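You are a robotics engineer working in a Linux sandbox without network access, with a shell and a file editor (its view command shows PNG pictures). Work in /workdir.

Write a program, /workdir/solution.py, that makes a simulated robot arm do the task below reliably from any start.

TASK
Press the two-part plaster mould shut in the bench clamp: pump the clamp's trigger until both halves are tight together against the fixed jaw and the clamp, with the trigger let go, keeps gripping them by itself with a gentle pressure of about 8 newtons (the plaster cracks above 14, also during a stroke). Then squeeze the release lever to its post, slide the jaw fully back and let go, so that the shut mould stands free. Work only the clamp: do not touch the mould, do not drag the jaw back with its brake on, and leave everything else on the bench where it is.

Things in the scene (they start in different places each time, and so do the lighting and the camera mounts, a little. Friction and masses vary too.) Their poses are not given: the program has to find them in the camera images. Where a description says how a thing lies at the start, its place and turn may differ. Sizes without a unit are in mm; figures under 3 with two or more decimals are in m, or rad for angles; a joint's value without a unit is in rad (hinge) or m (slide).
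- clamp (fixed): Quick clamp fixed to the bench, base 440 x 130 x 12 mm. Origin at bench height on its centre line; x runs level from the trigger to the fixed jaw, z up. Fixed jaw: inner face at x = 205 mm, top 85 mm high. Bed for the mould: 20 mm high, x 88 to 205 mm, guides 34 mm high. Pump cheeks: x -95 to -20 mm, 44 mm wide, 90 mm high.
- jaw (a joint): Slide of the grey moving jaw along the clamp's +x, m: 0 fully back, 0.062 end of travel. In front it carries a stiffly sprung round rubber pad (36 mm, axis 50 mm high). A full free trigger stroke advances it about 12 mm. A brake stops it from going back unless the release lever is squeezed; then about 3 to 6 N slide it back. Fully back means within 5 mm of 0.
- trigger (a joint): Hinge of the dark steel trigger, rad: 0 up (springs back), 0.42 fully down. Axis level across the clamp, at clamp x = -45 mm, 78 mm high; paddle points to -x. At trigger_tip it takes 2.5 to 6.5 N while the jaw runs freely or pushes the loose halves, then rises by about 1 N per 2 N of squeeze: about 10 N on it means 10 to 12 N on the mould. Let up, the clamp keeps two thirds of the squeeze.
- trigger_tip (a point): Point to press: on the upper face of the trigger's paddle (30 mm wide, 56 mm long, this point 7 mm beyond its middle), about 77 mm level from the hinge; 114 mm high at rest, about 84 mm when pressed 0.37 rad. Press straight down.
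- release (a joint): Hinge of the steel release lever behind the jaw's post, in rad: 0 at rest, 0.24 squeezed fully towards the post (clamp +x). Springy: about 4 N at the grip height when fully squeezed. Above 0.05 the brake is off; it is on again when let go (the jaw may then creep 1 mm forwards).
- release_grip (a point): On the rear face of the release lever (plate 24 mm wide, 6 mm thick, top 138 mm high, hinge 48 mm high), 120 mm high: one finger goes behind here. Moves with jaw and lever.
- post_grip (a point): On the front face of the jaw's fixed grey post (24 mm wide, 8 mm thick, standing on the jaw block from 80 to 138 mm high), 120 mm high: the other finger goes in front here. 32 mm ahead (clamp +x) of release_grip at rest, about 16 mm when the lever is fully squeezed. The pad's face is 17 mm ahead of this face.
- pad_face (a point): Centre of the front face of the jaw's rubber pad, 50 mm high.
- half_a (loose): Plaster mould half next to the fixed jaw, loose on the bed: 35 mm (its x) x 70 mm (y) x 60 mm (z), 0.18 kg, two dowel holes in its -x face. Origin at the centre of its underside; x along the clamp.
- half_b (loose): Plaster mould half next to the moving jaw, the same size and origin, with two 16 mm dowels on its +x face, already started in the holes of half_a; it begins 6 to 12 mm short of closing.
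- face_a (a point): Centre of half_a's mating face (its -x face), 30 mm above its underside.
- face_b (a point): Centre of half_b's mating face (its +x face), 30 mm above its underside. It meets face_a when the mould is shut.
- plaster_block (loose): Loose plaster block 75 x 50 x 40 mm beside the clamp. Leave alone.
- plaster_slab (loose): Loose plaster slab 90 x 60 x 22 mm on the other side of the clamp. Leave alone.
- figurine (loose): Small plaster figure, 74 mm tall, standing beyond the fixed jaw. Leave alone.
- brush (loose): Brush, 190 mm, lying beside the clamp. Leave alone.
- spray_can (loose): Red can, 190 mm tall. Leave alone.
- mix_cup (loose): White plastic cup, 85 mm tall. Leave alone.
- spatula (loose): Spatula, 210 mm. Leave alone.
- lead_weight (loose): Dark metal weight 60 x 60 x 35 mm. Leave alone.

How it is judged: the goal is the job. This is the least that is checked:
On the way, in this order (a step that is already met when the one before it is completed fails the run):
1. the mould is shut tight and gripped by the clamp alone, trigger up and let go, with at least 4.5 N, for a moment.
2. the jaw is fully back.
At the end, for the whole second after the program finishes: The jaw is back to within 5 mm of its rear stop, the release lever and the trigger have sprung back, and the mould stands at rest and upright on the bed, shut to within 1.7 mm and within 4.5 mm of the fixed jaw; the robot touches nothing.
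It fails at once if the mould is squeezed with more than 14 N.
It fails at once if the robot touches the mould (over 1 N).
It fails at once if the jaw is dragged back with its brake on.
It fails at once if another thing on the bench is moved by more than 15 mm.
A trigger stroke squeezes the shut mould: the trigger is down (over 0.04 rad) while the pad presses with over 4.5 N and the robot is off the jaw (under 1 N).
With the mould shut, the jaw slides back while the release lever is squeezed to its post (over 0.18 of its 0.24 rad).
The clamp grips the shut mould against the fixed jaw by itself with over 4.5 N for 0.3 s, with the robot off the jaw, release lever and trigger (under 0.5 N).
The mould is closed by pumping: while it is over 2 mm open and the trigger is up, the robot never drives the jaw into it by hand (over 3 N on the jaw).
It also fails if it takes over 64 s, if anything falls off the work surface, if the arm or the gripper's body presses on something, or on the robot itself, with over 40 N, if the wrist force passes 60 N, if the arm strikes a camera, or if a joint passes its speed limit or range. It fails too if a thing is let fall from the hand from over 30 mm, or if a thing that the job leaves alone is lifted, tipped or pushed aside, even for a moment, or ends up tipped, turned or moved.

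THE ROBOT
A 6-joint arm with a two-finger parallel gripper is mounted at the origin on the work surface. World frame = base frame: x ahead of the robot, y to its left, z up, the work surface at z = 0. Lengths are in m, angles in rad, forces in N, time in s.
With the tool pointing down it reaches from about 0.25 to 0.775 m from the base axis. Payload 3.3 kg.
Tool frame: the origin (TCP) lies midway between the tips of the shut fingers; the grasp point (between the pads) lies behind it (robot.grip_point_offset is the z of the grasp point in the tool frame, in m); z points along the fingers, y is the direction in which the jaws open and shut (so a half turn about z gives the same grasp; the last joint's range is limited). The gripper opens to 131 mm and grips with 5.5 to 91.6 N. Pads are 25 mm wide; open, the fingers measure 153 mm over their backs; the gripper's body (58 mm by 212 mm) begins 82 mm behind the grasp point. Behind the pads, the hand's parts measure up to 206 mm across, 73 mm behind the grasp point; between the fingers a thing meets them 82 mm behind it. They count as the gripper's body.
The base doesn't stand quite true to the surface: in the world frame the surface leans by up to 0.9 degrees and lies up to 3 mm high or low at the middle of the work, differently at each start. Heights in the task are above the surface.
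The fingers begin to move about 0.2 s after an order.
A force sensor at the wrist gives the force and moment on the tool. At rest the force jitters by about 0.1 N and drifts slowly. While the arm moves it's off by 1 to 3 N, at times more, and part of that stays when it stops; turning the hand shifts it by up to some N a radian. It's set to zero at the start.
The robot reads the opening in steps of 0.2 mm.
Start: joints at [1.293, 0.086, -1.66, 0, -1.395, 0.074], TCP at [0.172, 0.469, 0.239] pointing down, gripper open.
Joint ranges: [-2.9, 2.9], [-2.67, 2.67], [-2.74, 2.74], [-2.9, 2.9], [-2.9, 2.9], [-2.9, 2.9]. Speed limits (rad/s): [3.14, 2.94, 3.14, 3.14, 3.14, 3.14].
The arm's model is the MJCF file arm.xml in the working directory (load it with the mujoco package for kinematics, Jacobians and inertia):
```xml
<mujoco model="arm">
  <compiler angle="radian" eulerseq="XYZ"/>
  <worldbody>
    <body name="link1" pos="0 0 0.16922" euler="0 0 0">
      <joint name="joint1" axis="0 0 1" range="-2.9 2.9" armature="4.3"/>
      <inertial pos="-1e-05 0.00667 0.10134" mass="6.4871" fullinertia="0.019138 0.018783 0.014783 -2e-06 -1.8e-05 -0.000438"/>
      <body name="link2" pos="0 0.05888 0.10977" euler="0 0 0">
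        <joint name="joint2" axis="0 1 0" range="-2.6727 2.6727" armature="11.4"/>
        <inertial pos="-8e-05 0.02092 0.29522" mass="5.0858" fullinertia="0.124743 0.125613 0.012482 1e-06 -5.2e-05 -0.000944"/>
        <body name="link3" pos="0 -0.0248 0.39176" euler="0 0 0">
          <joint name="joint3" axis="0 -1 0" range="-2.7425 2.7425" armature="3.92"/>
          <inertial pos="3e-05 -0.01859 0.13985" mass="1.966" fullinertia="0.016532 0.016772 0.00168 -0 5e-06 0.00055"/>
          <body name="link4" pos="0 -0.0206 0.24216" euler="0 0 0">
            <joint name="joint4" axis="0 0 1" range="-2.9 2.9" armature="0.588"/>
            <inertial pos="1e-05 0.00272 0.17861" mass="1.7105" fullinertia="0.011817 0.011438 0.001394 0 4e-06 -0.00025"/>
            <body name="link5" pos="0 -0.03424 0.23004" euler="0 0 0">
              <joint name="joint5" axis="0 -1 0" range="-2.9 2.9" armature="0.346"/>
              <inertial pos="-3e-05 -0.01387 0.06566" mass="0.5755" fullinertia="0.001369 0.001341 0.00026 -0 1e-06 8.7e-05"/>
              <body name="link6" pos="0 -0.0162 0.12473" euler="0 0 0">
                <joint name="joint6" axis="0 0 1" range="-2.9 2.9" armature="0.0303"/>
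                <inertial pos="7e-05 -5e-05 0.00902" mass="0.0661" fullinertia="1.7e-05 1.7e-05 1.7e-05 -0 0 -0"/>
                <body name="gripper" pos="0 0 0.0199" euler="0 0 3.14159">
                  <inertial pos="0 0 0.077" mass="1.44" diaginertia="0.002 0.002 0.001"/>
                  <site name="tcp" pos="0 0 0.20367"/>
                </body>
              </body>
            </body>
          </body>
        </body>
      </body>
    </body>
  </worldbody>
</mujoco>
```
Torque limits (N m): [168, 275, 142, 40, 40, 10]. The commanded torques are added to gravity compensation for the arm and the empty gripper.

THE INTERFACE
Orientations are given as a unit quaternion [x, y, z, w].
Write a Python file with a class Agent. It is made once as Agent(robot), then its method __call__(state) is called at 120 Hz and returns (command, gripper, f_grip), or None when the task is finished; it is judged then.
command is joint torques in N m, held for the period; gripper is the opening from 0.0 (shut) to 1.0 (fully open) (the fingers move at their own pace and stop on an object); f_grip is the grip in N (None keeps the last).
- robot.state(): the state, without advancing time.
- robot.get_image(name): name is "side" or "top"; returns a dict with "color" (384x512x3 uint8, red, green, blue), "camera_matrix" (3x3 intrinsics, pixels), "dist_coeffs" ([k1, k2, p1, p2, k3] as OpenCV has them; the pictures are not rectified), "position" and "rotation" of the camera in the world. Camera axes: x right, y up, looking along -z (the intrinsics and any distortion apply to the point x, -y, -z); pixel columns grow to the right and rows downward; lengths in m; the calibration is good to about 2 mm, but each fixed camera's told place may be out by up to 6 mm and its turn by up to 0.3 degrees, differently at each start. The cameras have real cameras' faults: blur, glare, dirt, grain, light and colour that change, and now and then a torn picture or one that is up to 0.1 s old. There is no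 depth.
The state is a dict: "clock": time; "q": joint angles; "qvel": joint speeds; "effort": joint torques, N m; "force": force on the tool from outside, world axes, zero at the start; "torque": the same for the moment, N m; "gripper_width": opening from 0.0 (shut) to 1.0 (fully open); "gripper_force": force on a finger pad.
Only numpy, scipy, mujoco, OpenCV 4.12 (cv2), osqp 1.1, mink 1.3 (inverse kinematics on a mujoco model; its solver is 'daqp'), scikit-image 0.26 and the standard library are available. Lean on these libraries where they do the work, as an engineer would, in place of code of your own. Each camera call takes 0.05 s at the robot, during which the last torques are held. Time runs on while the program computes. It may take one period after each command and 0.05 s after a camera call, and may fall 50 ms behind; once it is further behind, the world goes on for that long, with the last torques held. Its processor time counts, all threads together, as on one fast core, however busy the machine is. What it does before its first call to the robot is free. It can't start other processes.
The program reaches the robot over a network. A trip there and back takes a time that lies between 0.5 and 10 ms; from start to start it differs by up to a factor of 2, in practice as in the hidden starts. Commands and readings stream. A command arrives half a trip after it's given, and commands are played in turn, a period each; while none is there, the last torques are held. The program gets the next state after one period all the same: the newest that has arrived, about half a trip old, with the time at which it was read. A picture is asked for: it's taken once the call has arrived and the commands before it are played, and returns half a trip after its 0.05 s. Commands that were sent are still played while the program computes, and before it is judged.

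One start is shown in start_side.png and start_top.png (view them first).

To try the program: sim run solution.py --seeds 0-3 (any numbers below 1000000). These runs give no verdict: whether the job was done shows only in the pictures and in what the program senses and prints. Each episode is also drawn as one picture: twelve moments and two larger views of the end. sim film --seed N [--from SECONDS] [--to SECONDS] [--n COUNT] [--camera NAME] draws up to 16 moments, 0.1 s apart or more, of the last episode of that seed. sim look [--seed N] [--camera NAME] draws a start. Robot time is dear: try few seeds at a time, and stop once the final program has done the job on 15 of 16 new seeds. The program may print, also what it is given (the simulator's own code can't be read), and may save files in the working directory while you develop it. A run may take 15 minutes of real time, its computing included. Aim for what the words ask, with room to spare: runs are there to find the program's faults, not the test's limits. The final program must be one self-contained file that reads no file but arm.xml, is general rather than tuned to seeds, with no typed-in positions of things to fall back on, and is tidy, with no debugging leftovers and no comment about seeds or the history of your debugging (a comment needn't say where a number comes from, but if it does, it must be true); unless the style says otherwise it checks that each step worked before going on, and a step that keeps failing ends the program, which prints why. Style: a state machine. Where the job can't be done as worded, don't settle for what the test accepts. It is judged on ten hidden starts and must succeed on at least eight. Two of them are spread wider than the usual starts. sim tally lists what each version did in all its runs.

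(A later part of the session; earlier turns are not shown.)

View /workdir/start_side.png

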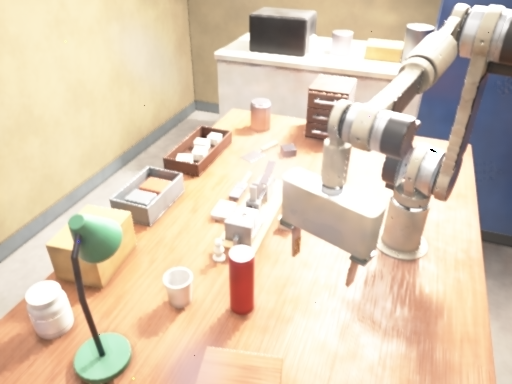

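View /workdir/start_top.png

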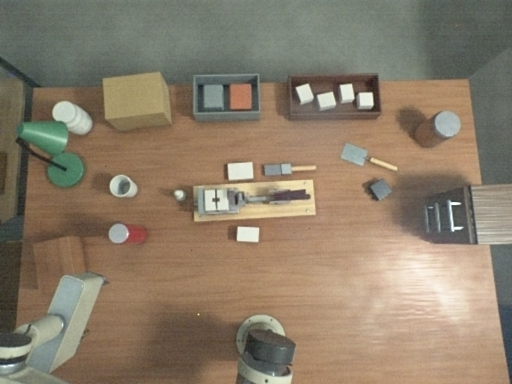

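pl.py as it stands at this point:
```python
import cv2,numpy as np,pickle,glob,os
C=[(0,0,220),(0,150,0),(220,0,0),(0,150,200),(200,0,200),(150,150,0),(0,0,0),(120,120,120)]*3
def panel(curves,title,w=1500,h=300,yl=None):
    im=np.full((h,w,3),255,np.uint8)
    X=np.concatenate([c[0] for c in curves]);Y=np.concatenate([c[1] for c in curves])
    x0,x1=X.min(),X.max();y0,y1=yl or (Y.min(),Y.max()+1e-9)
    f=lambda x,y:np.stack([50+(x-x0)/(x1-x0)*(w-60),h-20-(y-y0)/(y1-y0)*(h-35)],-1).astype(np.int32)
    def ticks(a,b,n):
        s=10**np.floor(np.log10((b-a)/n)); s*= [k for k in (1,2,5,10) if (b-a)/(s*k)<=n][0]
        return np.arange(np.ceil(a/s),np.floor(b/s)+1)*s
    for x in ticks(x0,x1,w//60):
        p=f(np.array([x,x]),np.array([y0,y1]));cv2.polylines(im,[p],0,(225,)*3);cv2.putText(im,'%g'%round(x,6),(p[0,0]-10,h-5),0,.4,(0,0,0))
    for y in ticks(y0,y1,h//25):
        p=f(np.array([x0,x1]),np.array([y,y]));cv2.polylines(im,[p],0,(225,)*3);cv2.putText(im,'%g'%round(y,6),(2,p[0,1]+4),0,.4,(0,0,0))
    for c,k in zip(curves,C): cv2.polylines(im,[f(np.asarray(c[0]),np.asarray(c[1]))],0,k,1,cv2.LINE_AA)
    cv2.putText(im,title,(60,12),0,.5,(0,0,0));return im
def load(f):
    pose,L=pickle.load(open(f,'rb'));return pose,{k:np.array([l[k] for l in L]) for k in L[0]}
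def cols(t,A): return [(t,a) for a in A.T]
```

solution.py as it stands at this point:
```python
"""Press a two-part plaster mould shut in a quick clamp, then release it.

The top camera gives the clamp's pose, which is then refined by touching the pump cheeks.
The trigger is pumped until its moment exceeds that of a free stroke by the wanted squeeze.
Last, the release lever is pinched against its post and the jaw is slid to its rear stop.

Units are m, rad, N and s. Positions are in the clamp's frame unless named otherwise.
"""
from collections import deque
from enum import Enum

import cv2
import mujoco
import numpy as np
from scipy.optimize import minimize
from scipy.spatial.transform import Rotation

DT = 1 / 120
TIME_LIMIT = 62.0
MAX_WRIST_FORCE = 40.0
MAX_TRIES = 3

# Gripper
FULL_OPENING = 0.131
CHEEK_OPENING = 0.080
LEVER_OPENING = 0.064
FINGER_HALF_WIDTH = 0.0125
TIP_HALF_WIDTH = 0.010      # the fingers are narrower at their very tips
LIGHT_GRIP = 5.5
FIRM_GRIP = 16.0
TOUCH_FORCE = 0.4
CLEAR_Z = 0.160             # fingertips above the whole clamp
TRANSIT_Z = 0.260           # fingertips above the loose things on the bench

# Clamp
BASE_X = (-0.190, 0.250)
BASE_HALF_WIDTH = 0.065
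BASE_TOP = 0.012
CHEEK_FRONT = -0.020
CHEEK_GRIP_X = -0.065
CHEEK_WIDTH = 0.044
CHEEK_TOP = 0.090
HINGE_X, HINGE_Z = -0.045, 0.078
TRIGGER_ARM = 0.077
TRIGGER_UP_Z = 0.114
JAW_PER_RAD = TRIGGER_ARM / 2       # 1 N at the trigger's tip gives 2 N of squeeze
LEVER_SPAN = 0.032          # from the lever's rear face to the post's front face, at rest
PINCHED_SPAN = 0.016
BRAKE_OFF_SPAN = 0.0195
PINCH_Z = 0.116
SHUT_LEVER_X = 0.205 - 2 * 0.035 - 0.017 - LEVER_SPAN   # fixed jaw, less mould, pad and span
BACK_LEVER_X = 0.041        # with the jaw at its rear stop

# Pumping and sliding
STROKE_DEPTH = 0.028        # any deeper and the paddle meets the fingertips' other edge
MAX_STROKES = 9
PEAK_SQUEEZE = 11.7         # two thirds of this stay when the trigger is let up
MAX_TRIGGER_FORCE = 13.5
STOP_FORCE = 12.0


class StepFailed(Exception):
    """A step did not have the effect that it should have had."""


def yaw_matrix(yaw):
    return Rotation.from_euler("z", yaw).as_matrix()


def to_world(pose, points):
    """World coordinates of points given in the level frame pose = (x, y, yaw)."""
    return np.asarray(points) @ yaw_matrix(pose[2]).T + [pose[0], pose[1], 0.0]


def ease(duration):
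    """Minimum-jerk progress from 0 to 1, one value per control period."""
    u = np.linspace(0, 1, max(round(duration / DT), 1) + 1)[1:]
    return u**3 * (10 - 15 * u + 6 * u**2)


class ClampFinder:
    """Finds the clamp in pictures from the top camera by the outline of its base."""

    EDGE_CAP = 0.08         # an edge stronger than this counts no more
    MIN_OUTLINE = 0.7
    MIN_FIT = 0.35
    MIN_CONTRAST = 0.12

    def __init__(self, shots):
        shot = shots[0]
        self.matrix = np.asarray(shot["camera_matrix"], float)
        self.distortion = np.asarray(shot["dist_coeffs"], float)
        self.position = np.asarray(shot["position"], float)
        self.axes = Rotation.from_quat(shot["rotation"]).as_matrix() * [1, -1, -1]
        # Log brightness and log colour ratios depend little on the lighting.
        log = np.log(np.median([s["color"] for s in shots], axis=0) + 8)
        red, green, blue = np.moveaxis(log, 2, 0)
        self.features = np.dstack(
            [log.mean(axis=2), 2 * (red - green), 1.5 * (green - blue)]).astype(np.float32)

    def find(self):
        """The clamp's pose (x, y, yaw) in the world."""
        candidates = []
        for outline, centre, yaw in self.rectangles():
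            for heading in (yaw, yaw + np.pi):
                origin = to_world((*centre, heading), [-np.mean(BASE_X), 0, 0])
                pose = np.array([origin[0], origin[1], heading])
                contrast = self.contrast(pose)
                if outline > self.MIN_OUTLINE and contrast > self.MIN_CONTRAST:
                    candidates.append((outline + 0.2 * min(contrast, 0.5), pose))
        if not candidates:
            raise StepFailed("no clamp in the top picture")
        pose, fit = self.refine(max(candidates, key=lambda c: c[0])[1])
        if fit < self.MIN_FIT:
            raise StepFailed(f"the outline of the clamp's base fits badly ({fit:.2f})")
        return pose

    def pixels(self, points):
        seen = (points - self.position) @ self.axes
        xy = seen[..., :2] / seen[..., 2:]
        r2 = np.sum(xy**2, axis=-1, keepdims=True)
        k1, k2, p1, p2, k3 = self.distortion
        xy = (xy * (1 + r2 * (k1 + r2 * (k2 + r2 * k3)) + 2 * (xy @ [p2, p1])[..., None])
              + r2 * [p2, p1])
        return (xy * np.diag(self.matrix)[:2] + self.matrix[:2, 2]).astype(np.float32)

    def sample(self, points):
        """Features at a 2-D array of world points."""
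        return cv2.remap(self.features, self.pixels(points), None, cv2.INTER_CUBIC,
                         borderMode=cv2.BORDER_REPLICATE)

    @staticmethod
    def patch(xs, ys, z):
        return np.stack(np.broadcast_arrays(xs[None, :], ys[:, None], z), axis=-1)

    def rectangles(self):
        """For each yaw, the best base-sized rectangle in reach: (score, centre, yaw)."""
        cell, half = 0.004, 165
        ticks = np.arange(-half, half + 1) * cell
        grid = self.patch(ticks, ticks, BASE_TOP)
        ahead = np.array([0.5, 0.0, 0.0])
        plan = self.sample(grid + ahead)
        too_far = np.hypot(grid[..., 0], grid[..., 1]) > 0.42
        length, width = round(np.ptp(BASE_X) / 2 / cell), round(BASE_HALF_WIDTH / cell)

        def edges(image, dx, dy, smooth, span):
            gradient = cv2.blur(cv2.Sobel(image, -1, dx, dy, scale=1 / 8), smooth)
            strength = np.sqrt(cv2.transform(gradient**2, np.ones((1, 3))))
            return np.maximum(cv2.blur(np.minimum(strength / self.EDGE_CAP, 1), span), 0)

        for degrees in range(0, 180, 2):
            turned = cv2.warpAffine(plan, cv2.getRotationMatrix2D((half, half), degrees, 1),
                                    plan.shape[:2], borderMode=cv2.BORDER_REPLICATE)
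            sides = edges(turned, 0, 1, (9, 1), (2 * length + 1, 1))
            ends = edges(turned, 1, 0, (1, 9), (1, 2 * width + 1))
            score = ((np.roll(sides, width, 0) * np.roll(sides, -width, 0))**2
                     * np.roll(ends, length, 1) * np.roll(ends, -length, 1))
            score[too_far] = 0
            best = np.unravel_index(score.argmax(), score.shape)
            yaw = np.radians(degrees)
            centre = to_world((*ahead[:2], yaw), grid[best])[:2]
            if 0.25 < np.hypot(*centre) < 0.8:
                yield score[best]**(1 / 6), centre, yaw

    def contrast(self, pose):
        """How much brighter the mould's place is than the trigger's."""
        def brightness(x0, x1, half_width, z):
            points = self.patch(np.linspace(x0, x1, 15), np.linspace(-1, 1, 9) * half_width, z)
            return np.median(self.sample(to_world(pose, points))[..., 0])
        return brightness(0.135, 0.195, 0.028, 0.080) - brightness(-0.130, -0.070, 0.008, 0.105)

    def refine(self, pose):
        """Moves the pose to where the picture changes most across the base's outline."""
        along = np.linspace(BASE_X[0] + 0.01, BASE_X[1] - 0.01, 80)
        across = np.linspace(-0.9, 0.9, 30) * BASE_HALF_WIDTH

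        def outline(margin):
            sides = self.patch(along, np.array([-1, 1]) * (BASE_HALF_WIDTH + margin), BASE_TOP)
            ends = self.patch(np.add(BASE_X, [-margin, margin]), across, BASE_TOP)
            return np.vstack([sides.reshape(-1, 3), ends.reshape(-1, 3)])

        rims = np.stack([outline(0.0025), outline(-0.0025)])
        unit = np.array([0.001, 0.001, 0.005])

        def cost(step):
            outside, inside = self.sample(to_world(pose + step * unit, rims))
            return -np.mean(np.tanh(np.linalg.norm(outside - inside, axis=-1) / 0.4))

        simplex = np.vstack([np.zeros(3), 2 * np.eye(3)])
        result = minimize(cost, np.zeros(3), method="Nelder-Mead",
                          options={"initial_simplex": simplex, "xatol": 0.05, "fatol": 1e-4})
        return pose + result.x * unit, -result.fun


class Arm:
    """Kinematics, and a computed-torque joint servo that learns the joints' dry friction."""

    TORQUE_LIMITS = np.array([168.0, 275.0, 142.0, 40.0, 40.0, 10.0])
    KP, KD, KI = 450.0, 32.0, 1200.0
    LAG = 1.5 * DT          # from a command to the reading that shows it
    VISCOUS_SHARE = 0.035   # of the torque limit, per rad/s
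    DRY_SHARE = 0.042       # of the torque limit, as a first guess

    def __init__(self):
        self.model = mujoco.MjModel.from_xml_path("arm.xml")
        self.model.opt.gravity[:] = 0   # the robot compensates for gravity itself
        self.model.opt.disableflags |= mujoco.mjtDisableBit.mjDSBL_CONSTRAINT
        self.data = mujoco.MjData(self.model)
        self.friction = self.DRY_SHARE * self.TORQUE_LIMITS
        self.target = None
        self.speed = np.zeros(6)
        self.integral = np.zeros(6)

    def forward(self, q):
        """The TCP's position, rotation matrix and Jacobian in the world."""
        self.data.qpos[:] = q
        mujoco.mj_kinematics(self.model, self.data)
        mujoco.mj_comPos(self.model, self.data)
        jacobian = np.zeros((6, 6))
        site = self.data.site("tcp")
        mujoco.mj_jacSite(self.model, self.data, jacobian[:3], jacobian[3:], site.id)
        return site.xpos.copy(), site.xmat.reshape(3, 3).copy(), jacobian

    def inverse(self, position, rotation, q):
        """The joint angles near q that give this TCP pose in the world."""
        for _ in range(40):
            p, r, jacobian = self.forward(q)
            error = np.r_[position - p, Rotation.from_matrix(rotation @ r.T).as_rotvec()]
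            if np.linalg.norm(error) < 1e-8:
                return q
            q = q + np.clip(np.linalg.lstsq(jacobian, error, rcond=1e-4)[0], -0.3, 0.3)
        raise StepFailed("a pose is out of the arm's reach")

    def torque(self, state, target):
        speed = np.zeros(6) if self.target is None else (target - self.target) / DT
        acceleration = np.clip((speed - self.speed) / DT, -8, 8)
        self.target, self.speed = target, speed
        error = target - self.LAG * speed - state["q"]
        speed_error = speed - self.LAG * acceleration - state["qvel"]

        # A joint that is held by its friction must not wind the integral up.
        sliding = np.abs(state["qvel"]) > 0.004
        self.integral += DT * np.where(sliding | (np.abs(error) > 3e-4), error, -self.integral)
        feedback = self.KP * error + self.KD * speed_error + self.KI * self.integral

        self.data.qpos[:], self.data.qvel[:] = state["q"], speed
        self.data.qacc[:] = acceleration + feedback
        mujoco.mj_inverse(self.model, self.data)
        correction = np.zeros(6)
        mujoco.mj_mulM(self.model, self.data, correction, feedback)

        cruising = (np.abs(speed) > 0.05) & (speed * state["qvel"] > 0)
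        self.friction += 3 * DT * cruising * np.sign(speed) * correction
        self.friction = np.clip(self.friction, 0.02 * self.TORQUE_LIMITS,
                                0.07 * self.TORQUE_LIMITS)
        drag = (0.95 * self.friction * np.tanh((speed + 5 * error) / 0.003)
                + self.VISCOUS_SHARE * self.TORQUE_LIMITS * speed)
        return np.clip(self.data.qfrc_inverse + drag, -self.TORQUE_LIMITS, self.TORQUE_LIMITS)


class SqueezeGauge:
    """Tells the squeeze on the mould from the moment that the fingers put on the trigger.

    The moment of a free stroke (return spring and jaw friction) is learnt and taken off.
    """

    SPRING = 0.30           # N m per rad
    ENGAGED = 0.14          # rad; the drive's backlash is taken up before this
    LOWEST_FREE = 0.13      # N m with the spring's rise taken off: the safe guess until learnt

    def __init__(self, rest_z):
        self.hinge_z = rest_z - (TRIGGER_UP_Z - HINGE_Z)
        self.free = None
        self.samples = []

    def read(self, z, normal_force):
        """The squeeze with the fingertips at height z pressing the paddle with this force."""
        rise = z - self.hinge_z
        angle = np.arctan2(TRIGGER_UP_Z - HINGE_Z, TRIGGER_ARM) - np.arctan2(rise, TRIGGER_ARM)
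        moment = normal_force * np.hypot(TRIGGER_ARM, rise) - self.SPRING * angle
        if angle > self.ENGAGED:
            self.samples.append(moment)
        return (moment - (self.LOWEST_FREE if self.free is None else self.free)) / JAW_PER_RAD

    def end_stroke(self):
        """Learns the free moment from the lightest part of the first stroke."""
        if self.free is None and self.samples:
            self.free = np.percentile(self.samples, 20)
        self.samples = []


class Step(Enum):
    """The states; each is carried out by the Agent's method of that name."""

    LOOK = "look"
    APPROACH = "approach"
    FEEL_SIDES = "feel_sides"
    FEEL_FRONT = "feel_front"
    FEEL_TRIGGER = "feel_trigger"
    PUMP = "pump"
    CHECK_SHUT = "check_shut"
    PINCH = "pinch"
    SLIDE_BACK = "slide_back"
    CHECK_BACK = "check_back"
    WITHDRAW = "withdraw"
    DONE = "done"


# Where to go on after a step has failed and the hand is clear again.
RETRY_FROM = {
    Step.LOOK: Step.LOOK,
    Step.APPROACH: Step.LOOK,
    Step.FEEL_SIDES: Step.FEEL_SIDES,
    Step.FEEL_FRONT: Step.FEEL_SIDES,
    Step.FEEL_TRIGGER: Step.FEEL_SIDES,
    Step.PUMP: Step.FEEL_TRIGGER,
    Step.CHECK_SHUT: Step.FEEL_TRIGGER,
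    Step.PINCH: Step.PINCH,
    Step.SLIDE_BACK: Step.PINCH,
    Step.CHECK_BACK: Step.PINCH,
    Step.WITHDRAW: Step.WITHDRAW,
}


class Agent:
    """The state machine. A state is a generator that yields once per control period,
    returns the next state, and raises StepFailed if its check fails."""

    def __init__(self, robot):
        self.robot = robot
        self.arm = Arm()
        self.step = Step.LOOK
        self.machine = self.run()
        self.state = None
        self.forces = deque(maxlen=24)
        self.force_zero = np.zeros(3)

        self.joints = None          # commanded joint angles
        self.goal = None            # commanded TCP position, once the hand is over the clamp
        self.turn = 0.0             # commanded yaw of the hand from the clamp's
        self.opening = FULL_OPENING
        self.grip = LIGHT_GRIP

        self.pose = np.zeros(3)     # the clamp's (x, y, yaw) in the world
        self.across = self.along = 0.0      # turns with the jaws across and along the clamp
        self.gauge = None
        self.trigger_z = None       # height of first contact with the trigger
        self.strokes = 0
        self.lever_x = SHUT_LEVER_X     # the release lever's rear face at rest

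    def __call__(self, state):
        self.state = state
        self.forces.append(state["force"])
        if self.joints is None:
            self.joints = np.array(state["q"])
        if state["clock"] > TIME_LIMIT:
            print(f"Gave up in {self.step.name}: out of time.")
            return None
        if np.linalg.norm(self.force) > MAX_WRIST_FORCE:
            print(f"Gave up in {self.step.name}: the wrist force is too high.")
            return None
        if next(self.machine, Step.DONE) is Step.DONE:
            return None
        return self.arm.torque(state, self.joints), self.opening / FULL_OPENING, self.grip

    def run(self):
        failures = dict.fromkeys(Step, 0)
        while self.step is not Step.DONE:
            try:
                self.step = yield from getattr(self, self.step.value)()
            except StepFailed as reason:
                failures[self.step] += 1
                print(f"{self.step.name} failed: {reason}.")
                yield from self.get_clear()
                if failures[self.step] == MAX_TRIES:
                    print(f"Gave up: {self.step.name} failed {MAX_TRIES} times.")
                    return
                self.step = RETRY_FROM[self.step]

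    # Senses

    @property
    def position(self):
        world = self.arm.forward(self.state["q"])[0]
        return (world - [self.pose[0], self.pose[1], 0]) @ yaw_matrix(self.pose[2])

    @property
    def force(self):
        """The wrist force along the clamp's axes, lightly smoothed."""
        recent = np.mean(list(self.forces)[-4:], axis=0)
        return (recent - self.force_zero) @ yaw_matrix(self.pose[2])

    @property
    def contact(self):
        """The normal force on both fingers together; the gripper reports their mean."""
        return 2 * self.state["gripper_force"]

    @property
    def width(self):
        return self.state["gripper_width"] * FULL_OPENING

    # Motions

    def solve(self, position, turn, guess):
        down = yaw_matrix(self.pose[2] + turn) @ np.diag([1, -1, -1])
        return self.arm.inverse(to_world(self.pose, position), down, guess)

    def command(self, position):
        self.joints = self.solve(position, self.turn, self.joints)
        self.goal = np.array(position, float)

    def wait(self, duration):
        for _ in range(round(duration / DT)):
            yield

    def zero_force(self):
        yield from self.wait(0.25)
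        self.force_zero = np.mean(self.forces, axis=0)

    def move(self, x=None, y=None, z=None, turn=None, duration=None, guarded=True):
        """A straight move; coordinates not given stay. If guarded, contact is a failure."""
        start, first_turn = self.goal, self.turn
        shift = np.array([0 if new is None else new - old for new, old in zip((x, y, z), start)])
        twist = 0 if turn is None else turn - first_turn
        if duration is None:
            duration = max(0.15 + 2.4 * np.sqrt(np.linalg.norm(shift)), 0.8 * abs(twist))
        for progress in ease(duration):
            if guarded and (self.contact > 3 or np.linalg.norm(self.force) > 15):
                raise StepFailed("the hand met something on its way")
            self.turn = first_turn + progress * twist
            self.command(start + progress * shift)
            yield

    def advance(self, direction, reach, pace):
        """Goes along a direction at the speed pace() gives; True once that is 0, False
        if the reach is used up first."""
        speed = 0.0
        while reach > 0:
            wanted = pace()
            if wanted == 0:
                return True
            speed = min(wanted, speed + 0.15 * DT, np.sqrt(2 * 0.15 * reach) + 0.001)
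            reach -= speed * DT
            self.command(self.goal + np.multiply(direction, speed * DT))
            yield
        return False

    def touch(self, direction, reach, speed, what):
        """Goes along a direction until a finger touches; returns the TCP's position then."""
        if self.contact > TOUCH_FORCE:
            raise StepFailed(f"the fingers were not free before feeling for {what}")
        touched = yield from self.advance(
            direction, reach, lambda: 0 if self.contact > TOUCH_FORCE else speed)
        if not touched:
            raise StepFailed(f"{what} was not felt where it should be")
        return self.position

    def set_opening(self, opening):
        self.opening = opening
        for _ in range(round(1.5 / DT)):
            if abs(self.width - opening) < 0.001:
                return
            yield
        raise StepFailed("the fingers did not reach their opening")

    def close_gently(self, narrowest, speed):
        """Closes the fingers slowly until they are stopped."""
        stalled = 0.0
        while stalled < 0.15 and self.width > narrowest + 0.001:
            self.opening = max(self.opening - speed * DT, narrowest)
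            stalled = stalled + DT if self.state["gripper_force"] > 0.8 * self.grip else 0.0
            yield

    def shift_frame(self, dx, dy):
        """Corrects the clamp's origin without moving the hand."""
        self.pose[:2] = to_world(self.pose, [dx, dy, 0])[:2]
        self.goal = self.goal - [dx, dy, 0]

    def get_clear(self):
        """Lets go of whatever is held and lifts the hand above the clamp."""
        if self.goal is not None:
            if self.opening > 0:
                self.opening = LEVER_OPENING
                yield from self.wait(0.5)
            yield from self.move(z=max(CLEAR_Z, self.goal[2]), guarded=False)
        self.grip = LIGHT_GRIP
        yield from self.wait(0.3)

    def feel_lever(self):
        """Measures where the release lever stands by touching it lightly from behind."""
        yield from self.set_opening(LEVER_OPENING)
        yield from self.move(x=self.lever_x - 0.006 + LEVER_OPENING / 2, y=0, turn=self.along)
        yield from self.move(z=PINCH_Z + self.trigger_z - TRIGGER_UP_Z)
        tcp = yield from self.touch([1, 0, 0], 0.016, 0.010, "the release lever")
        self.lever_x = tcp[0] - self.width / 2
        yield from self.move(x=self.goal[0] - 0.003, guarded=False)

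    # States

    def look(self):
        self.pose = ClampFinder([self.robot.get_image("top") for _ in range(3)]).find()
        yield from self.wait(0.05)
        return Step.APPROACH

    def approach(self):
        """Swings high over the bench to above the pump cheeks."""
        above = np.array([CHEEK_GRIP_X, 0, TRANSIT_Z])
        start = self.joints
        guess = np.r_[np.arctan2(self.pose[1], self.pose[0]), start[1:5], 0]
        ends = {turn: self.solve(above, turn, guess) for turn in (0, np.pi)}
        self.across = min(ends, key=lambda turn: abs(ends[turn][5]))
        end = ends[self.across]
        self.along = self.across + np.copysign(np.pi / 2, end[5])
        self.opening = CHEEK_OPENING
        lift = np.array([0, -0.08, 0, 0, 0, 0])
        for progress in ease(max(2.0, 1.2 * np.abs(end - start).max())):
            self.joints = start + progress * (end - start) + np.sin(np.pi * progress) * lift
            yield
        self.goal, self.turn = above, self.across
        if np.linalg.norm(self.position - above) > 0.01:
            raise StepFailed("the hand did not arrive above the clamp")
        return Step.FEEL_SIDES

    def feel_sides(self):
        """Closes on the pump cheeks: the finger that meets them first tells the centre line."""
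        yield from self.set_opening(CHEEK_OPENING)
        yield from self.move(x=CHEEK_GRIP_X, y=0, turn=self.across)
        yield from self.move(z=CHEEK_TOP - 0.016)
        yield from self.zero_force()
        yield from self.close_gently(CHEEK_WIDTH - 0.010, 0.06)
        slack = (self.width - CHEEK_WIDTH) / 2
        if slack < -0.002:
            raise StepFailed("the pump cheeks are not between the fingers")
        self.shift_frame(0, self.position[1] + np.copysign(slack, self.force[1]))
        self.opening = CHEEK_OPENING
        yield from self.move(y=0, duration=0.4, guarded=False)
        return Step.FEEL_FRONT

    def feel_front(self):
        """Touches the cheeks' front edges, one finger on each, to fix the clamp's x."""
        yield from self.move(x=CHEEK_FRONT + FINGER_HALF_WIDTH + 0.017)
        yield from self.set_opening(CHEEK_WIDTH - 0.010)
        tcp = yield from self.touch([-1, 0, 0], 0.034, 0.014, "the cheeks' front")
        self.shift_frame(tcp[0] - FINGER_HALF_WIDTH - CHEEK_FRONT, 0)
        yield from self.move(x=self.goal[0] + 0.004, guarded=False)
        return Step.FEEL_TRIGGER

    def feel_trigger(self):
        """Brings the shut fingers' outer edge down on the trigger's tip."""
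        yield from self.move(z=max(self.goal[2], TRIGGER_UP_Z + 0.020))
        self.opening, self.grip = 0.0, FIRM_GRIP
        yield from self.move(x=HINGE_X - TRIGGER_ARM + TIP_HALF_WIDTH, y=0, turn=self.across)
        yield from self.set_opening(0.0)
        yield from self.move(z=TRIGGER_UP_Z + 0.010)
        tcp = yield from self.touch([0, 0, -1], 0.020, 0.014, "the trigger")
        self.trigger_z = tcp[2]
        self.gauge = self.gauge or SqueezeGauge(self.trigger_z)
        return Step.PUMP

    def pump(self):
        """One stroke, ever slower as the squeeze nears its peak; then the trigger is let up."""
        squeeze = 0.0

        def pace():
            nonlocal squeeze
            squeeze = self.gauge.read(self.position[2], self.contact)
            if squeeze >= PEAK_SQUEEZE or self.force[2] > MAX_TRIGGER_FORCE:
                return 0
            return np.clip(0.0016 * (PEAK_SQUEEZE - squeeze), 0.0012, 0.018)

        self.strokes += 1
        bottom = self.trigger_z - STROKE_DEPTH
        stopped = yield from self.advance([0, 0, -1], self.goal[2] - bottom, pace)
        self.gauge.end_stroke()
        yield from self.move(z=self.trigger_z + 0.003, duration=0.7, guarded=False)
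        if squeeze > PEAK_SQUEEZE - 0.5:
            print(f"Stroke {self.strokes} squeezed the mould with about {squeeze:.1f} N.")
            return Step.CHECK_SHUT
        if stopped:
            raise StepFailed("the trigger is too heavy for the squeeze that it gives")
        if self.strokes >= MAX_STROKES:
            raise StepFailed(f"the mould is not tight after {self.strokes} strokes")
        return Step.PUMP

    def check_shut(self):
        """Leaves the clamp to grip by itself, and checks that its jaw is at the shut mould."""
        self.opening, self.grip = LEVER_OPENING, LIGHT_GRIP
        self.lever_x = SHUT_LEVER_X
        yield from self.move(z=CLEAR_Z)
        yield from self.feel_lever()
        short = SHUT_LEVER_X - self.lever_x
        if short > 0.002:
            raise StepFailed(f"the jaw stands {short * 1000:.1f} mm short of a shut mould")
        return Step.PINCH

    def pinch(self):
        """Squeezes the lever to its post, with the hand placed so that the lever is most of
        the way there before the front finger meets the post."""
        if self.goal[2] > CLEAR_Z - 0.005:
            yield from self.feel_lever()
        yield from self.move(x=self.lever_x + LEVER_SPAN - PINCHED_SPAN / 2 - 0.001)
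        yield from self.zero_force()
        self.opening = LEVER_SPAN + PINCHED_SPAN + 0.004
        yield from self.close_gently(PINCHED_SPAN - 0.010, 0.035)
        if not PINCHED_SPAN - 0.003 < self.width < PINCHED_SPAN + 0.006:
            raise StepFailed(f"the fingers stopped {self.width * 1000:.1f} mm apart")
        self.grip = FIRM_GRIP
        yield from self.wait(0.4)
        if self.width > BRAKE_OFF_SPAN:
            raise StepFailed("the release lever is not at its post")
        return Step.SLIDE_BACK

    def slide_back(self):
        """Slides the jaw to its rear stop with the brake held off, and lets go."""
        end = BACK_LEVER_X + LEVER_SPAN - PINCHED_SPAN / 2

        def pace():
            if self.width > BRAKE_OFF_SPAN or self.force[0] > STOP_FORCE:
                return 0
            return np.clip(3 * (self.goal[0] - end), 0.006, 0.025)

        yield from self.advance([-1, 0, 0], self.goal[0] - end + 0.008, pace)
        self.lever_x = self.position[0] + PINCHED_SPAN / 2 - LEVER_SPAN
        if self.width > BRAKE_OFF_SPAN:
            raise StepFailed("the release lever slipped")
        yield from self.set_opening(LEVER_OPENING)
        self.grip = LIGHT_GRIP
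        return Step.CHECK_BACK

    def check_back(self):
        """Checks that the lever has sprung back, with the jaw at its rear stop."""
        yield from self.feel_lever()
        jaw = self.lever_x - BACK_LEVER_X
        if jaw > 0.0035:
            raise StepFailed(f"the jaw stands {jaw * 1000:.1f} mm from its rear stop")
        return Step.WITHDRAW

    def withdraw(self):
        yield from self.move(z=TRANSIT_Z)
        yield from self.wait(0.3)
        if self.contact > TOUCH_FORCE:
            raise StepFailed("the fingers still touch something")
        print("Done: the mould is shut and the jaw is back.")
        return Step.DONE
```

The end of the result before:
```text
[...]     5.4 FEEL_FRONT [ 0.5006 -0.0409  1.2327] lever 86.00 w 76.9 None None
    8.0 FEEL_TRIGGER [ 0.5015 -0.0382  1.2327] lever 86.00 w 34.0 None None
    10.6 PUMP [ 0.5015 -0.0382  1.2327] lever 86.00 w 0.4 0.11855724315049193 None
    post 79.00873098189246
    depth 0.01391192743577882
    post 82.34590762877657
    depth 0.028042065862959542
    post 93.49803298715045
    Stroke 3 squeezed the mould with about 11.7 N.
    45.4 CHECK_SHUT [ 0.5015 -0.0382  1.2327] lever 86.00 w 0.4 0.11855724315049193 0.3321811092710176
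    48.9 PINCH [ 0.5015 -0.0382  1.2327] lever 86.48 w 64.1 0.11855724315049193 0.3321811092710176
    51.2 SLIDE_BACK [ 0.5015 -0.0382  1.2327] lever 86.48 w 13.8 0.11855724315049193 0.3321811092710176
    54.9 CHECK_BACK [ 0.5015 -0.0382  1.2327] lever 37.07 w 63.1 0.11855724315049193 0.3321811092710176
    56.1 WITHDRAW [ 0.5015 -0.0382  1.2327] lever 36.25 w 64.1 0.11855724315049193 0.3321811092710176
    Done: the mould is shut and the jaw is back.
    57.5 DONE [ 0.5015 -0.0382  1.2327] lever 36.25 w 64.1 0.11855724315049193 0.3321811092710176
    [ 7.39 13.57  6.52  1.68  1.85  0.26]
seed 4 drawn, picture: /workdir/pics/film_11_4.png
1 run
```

```bash
cd /workdir; cat > a3.py <<'E'
from pl import *
import sys
P=[]
fs=sorted(glob.glob('data/e_*'),key=os.path.getmtime)
for f in fs[-int(sys.argv[1]):]:
    pose,D=load(f);t=D['clock'];dep=(D['tz']-D['p'][:,2])*1e3;rise=36-dep
    ang=np.arctan2(36,77)-np.arctan2(rise,77);M=2*D['gripper_force']*np.hypot(77,rise)-300*ang
    down=np.r_[False,np.diff(D['ref'][:,2])<0]&(D['step']=='PUMP')&(dep>0)
    ms=[down&(D['tag']==k) for k in('c1','c2')]+[down&(D['n']==n)&(D['tag']=='') for n in range(1,9)]
    P.append(panel([(dep[m],(M[m]-D['free'][-1]*1e3)/38.5) for m in ms if m.any()],'squeeze vs depth',h=350,yl=(-3,13)))
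    m=np.isin(D['step'],['CHECK_SHUT','PINCH','SLIDE_BACK','CHECK_BACK'])
    P.append(panel(cols(t[m],np.c_[D['F'],D['gripper_force'],D['gripper_width']*131/4,D['p'][:,0]*100][m]),'Fxyz pad w/4 x(cm)',h=400))
m=t>2.5
P.append(panel(cols(t[m],(D['p']-D['ref'])[m]*1e3),'err',h=200));P.append(panel(cols(t,D['qvel']),'qvel',h=200))
cv2.imwrite('pics/p.png',np.vstack(P))
E
python a3.py 2
```

View /workdir/pics/p.png

View /workdir/pics/film_10_3.png

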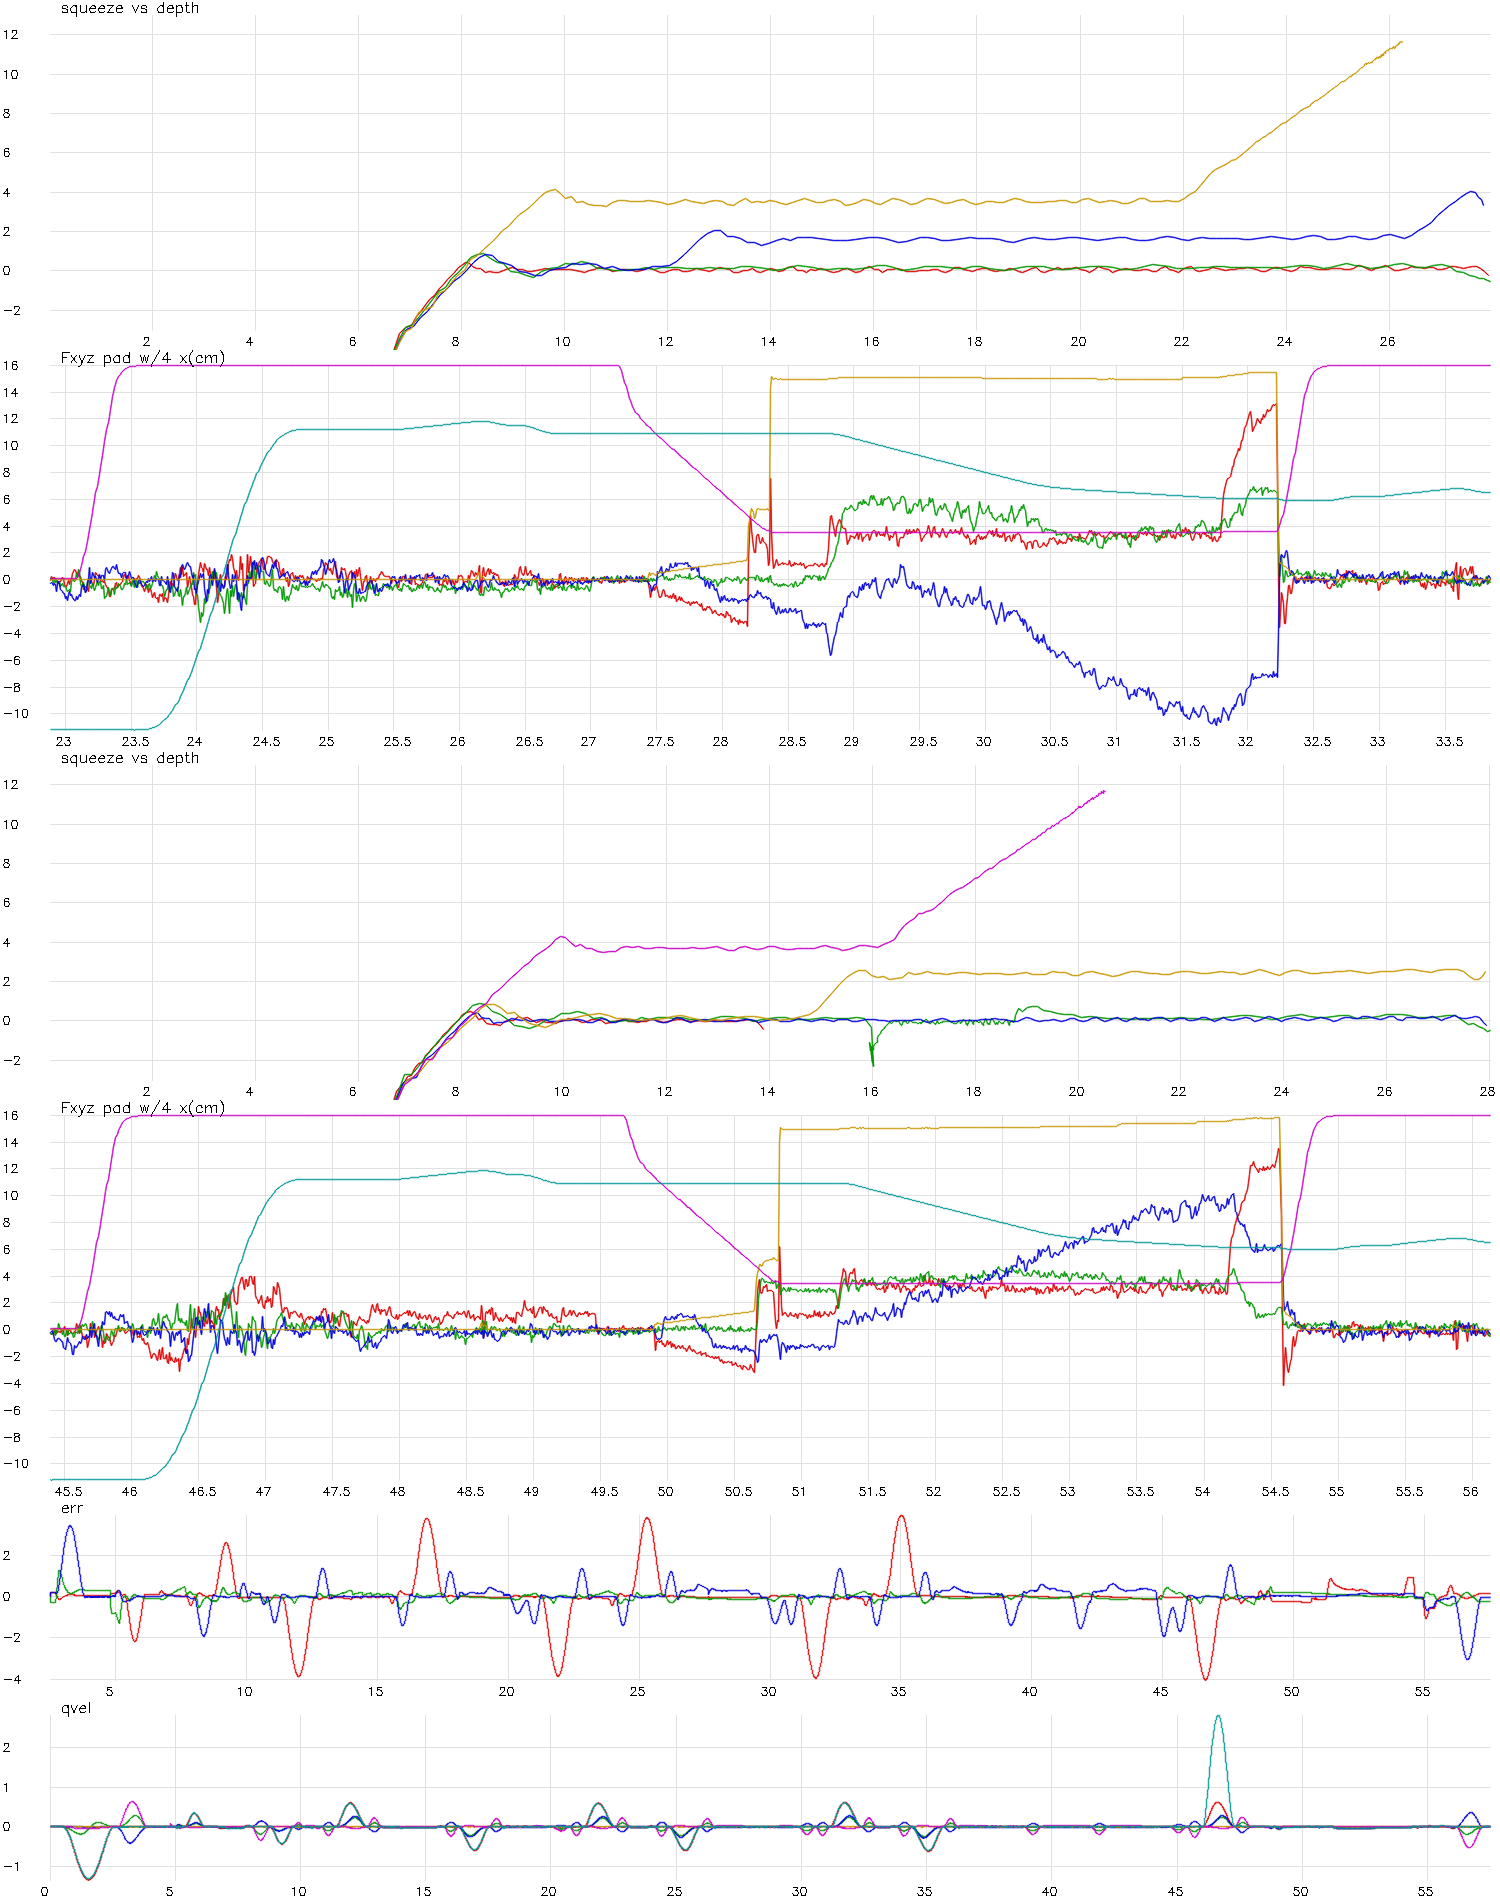

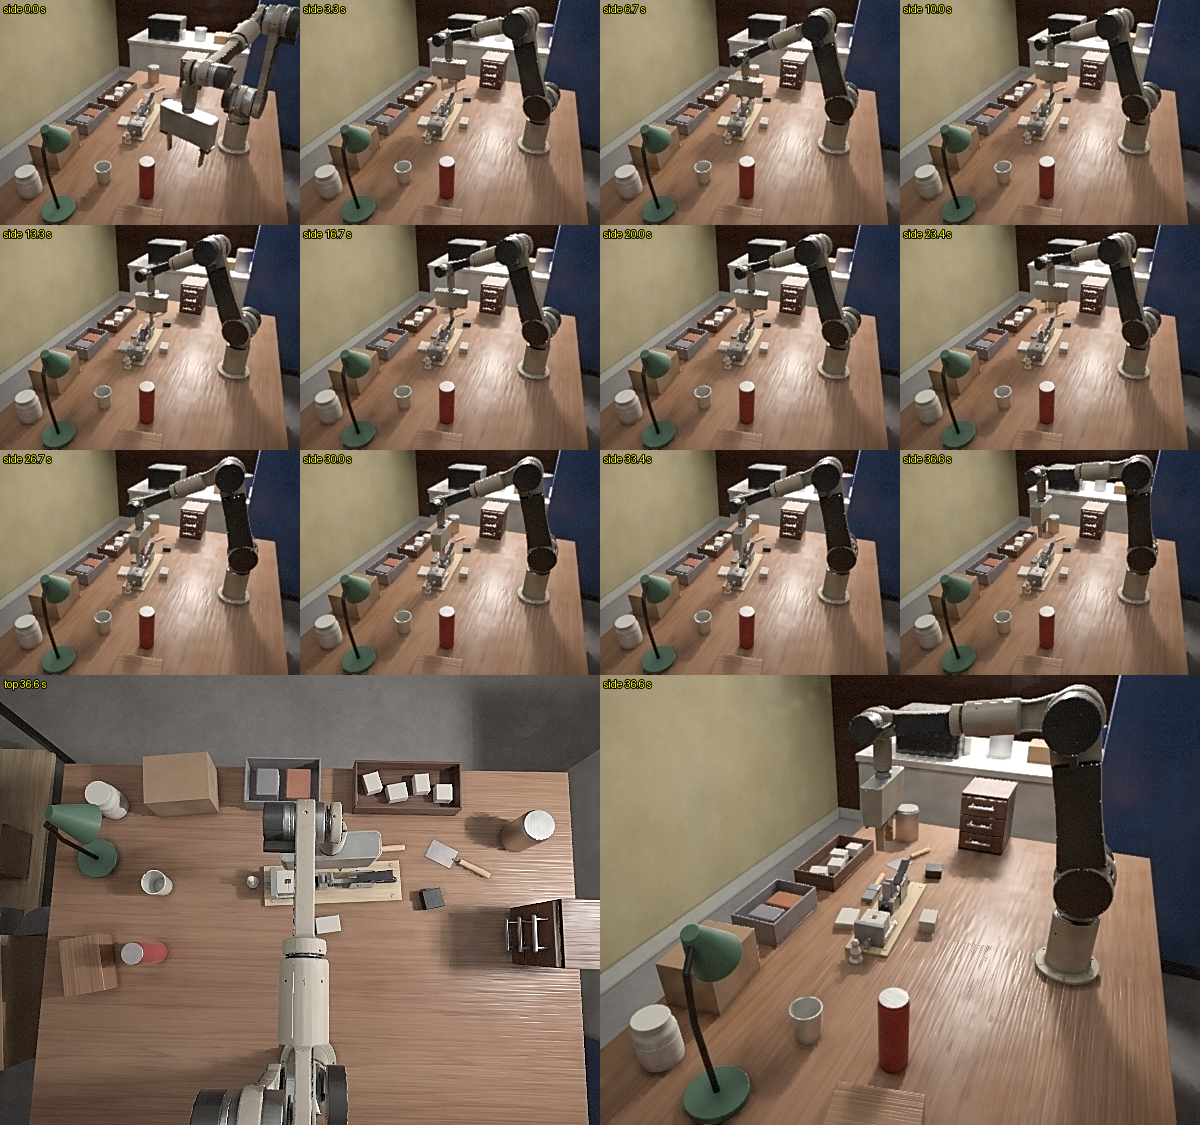

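```bash
cd /workdir; python - <<'E'
s=open('solution.py').read()
s=s.replace("0.8 * abs(twist)","1.3 * abs(twist)").replace("BACK_LEVER_X = 0.041        # with the jaw at its rear stop","BACK_LEVER_X = 0.036        # with the jaw at its rear stop, as measured by touch")
open('solution.py','w').write(s)
E
cat > cal_tail.py <<'E'

_B=Agent
class Agent(_B):
    def push(s,x,reach,v,lim,tag):
        s.tag='mv'; s.grip=FIRM_GRIP
        yield from s.move(z=.16); yield from s.set_opening(.030); yield from s.move(x=x); yield from s.move(z=.074)
        yield from s.zero_force()
        yield from s.touch([1,0,0],.03,.008,'block'); s.tag=tag
        yield from s.advance([1,0,0],reach,lambda:0 if -s.force[0]>lim else v)
        s.tag='mv'; yield from s.move(x=s.goal[0]-.004,guarded=False); yield from s.move(z=.16)
    def feel_trigger(s):
        yield from s.push(.036,.008,.004,12,'h1'); s.tag=''
        return (yield from super().feel_trigger())
    def check_shut(s):
        s.tag='c1'; yield from super().pump()
        yield from s.push(.076,.005,.001,16,'h2')
        return Step.DONE
E
cat solution.py dev_tail.py > dev.py; cat dev.py cal_tail.py > cal.py; sim run cal.py --seeds 4
cat > a4.py <<'E'
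from pl import *
pose,D=load(sorted(glob.glob('data/e_*'),key=os.path.getmtime)[-1]);t=D['clock'];dep=(D['tz']-D['p'][:,2])*1e3;rise=36-dep
ang=np.arctan2(36,77)-np.arctan2(rise,77);M=2*D['gripper_force']*np.hypot(77,rise)-300*ang
Mw=D['F'][:,2]*77+D['F'][:,0]*rise-300*ang
down=np.r_[False,np.diff(D['ref'][:,2])<0]&(dep>0)&(D['n']>0)&(D['tag']!='mv')
ms=[m for m in [down&(D['n']==n) for n in range(1,9)] if m.any()]
P=[panel([(dep[m],M[m]) for m in ms],'M pad',h=500),panel([(M[m],Mw[m]) for m in ms],'M wrist vs pad',h=400)]
print(np.polyfit(M[down&(dep>3)],Mw[down&(dep>3)],1),'spring',M[down&(dep>3)&(dep<5)].mean())
for k in('h1','h2'):
    m=D['tag']==k
    if m.any(): P.append(panel(cols(D['p'][m,0]*1e3,np.c_[-D['F'][m,0],2*D['gripper_force'][m],D['F'][m,1:]]),k,h=400))
cv2.imwrite('pics/p.png',np.vstack(P))
E
python a4.py
```

View /workdir/pics/p.png

```text
seed 4: ran (40.78 s, 0.47 s of it while the program computed)
  peaks (forces smoothed over 0.04 s; joint_speed as a share of its limit): {'wrist_N': 15.97, 'joint_speed': 0.43}
  printed:
    0.0 LOOK [ 0.4962 -0.0393  1.2327] lever 86.00 w 131.1 None None
    0.5 APPROACH [ 0.4962 -0.0393  1.2327] lever 86.00 w 131.1 None None
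    2.5 FEEL_SIDES [ 0.4962 -0.0393  1.2327] lever 86.00 w 80.1 None None
    5.4 FEEL_FRONT [ 0.5006 -0.0409  1.2327] lever 86.00 w 76.9 None None
    8.0 FEEL_TRIGGER [ 0.5015 -0.0382  1.2327] lever 86.00 w 34.0 None None
    17.9 PUMP [ 0.5015 -0.0382  1.2327] lever 86.00 w 0.4 0.1185770564749225 None
    Stroke 4 squeezed the mould with about 11.7 N.
    29.0 CHECK_SHUT [ 0.5015 -0.0382  1.2327] lever 86.00 w 0.4 0.1185770564749225 0.3320171364694795
    Stroke 5 squeezed the mould with about 11.7 N.
    39.3 DONE [ 0.5015 -0.0382  1.2327] lever 86.00 w 30.1 0.1185770564749225 0.3320171364694795
    [ 7.35 13.62  6.6   1.68  1.88  0.33]
seed 4 drawn, picture: /workdir/pics/film_12_4.png
1 run
[0.96032165 1.19120828] spring 79.15112019216171
```

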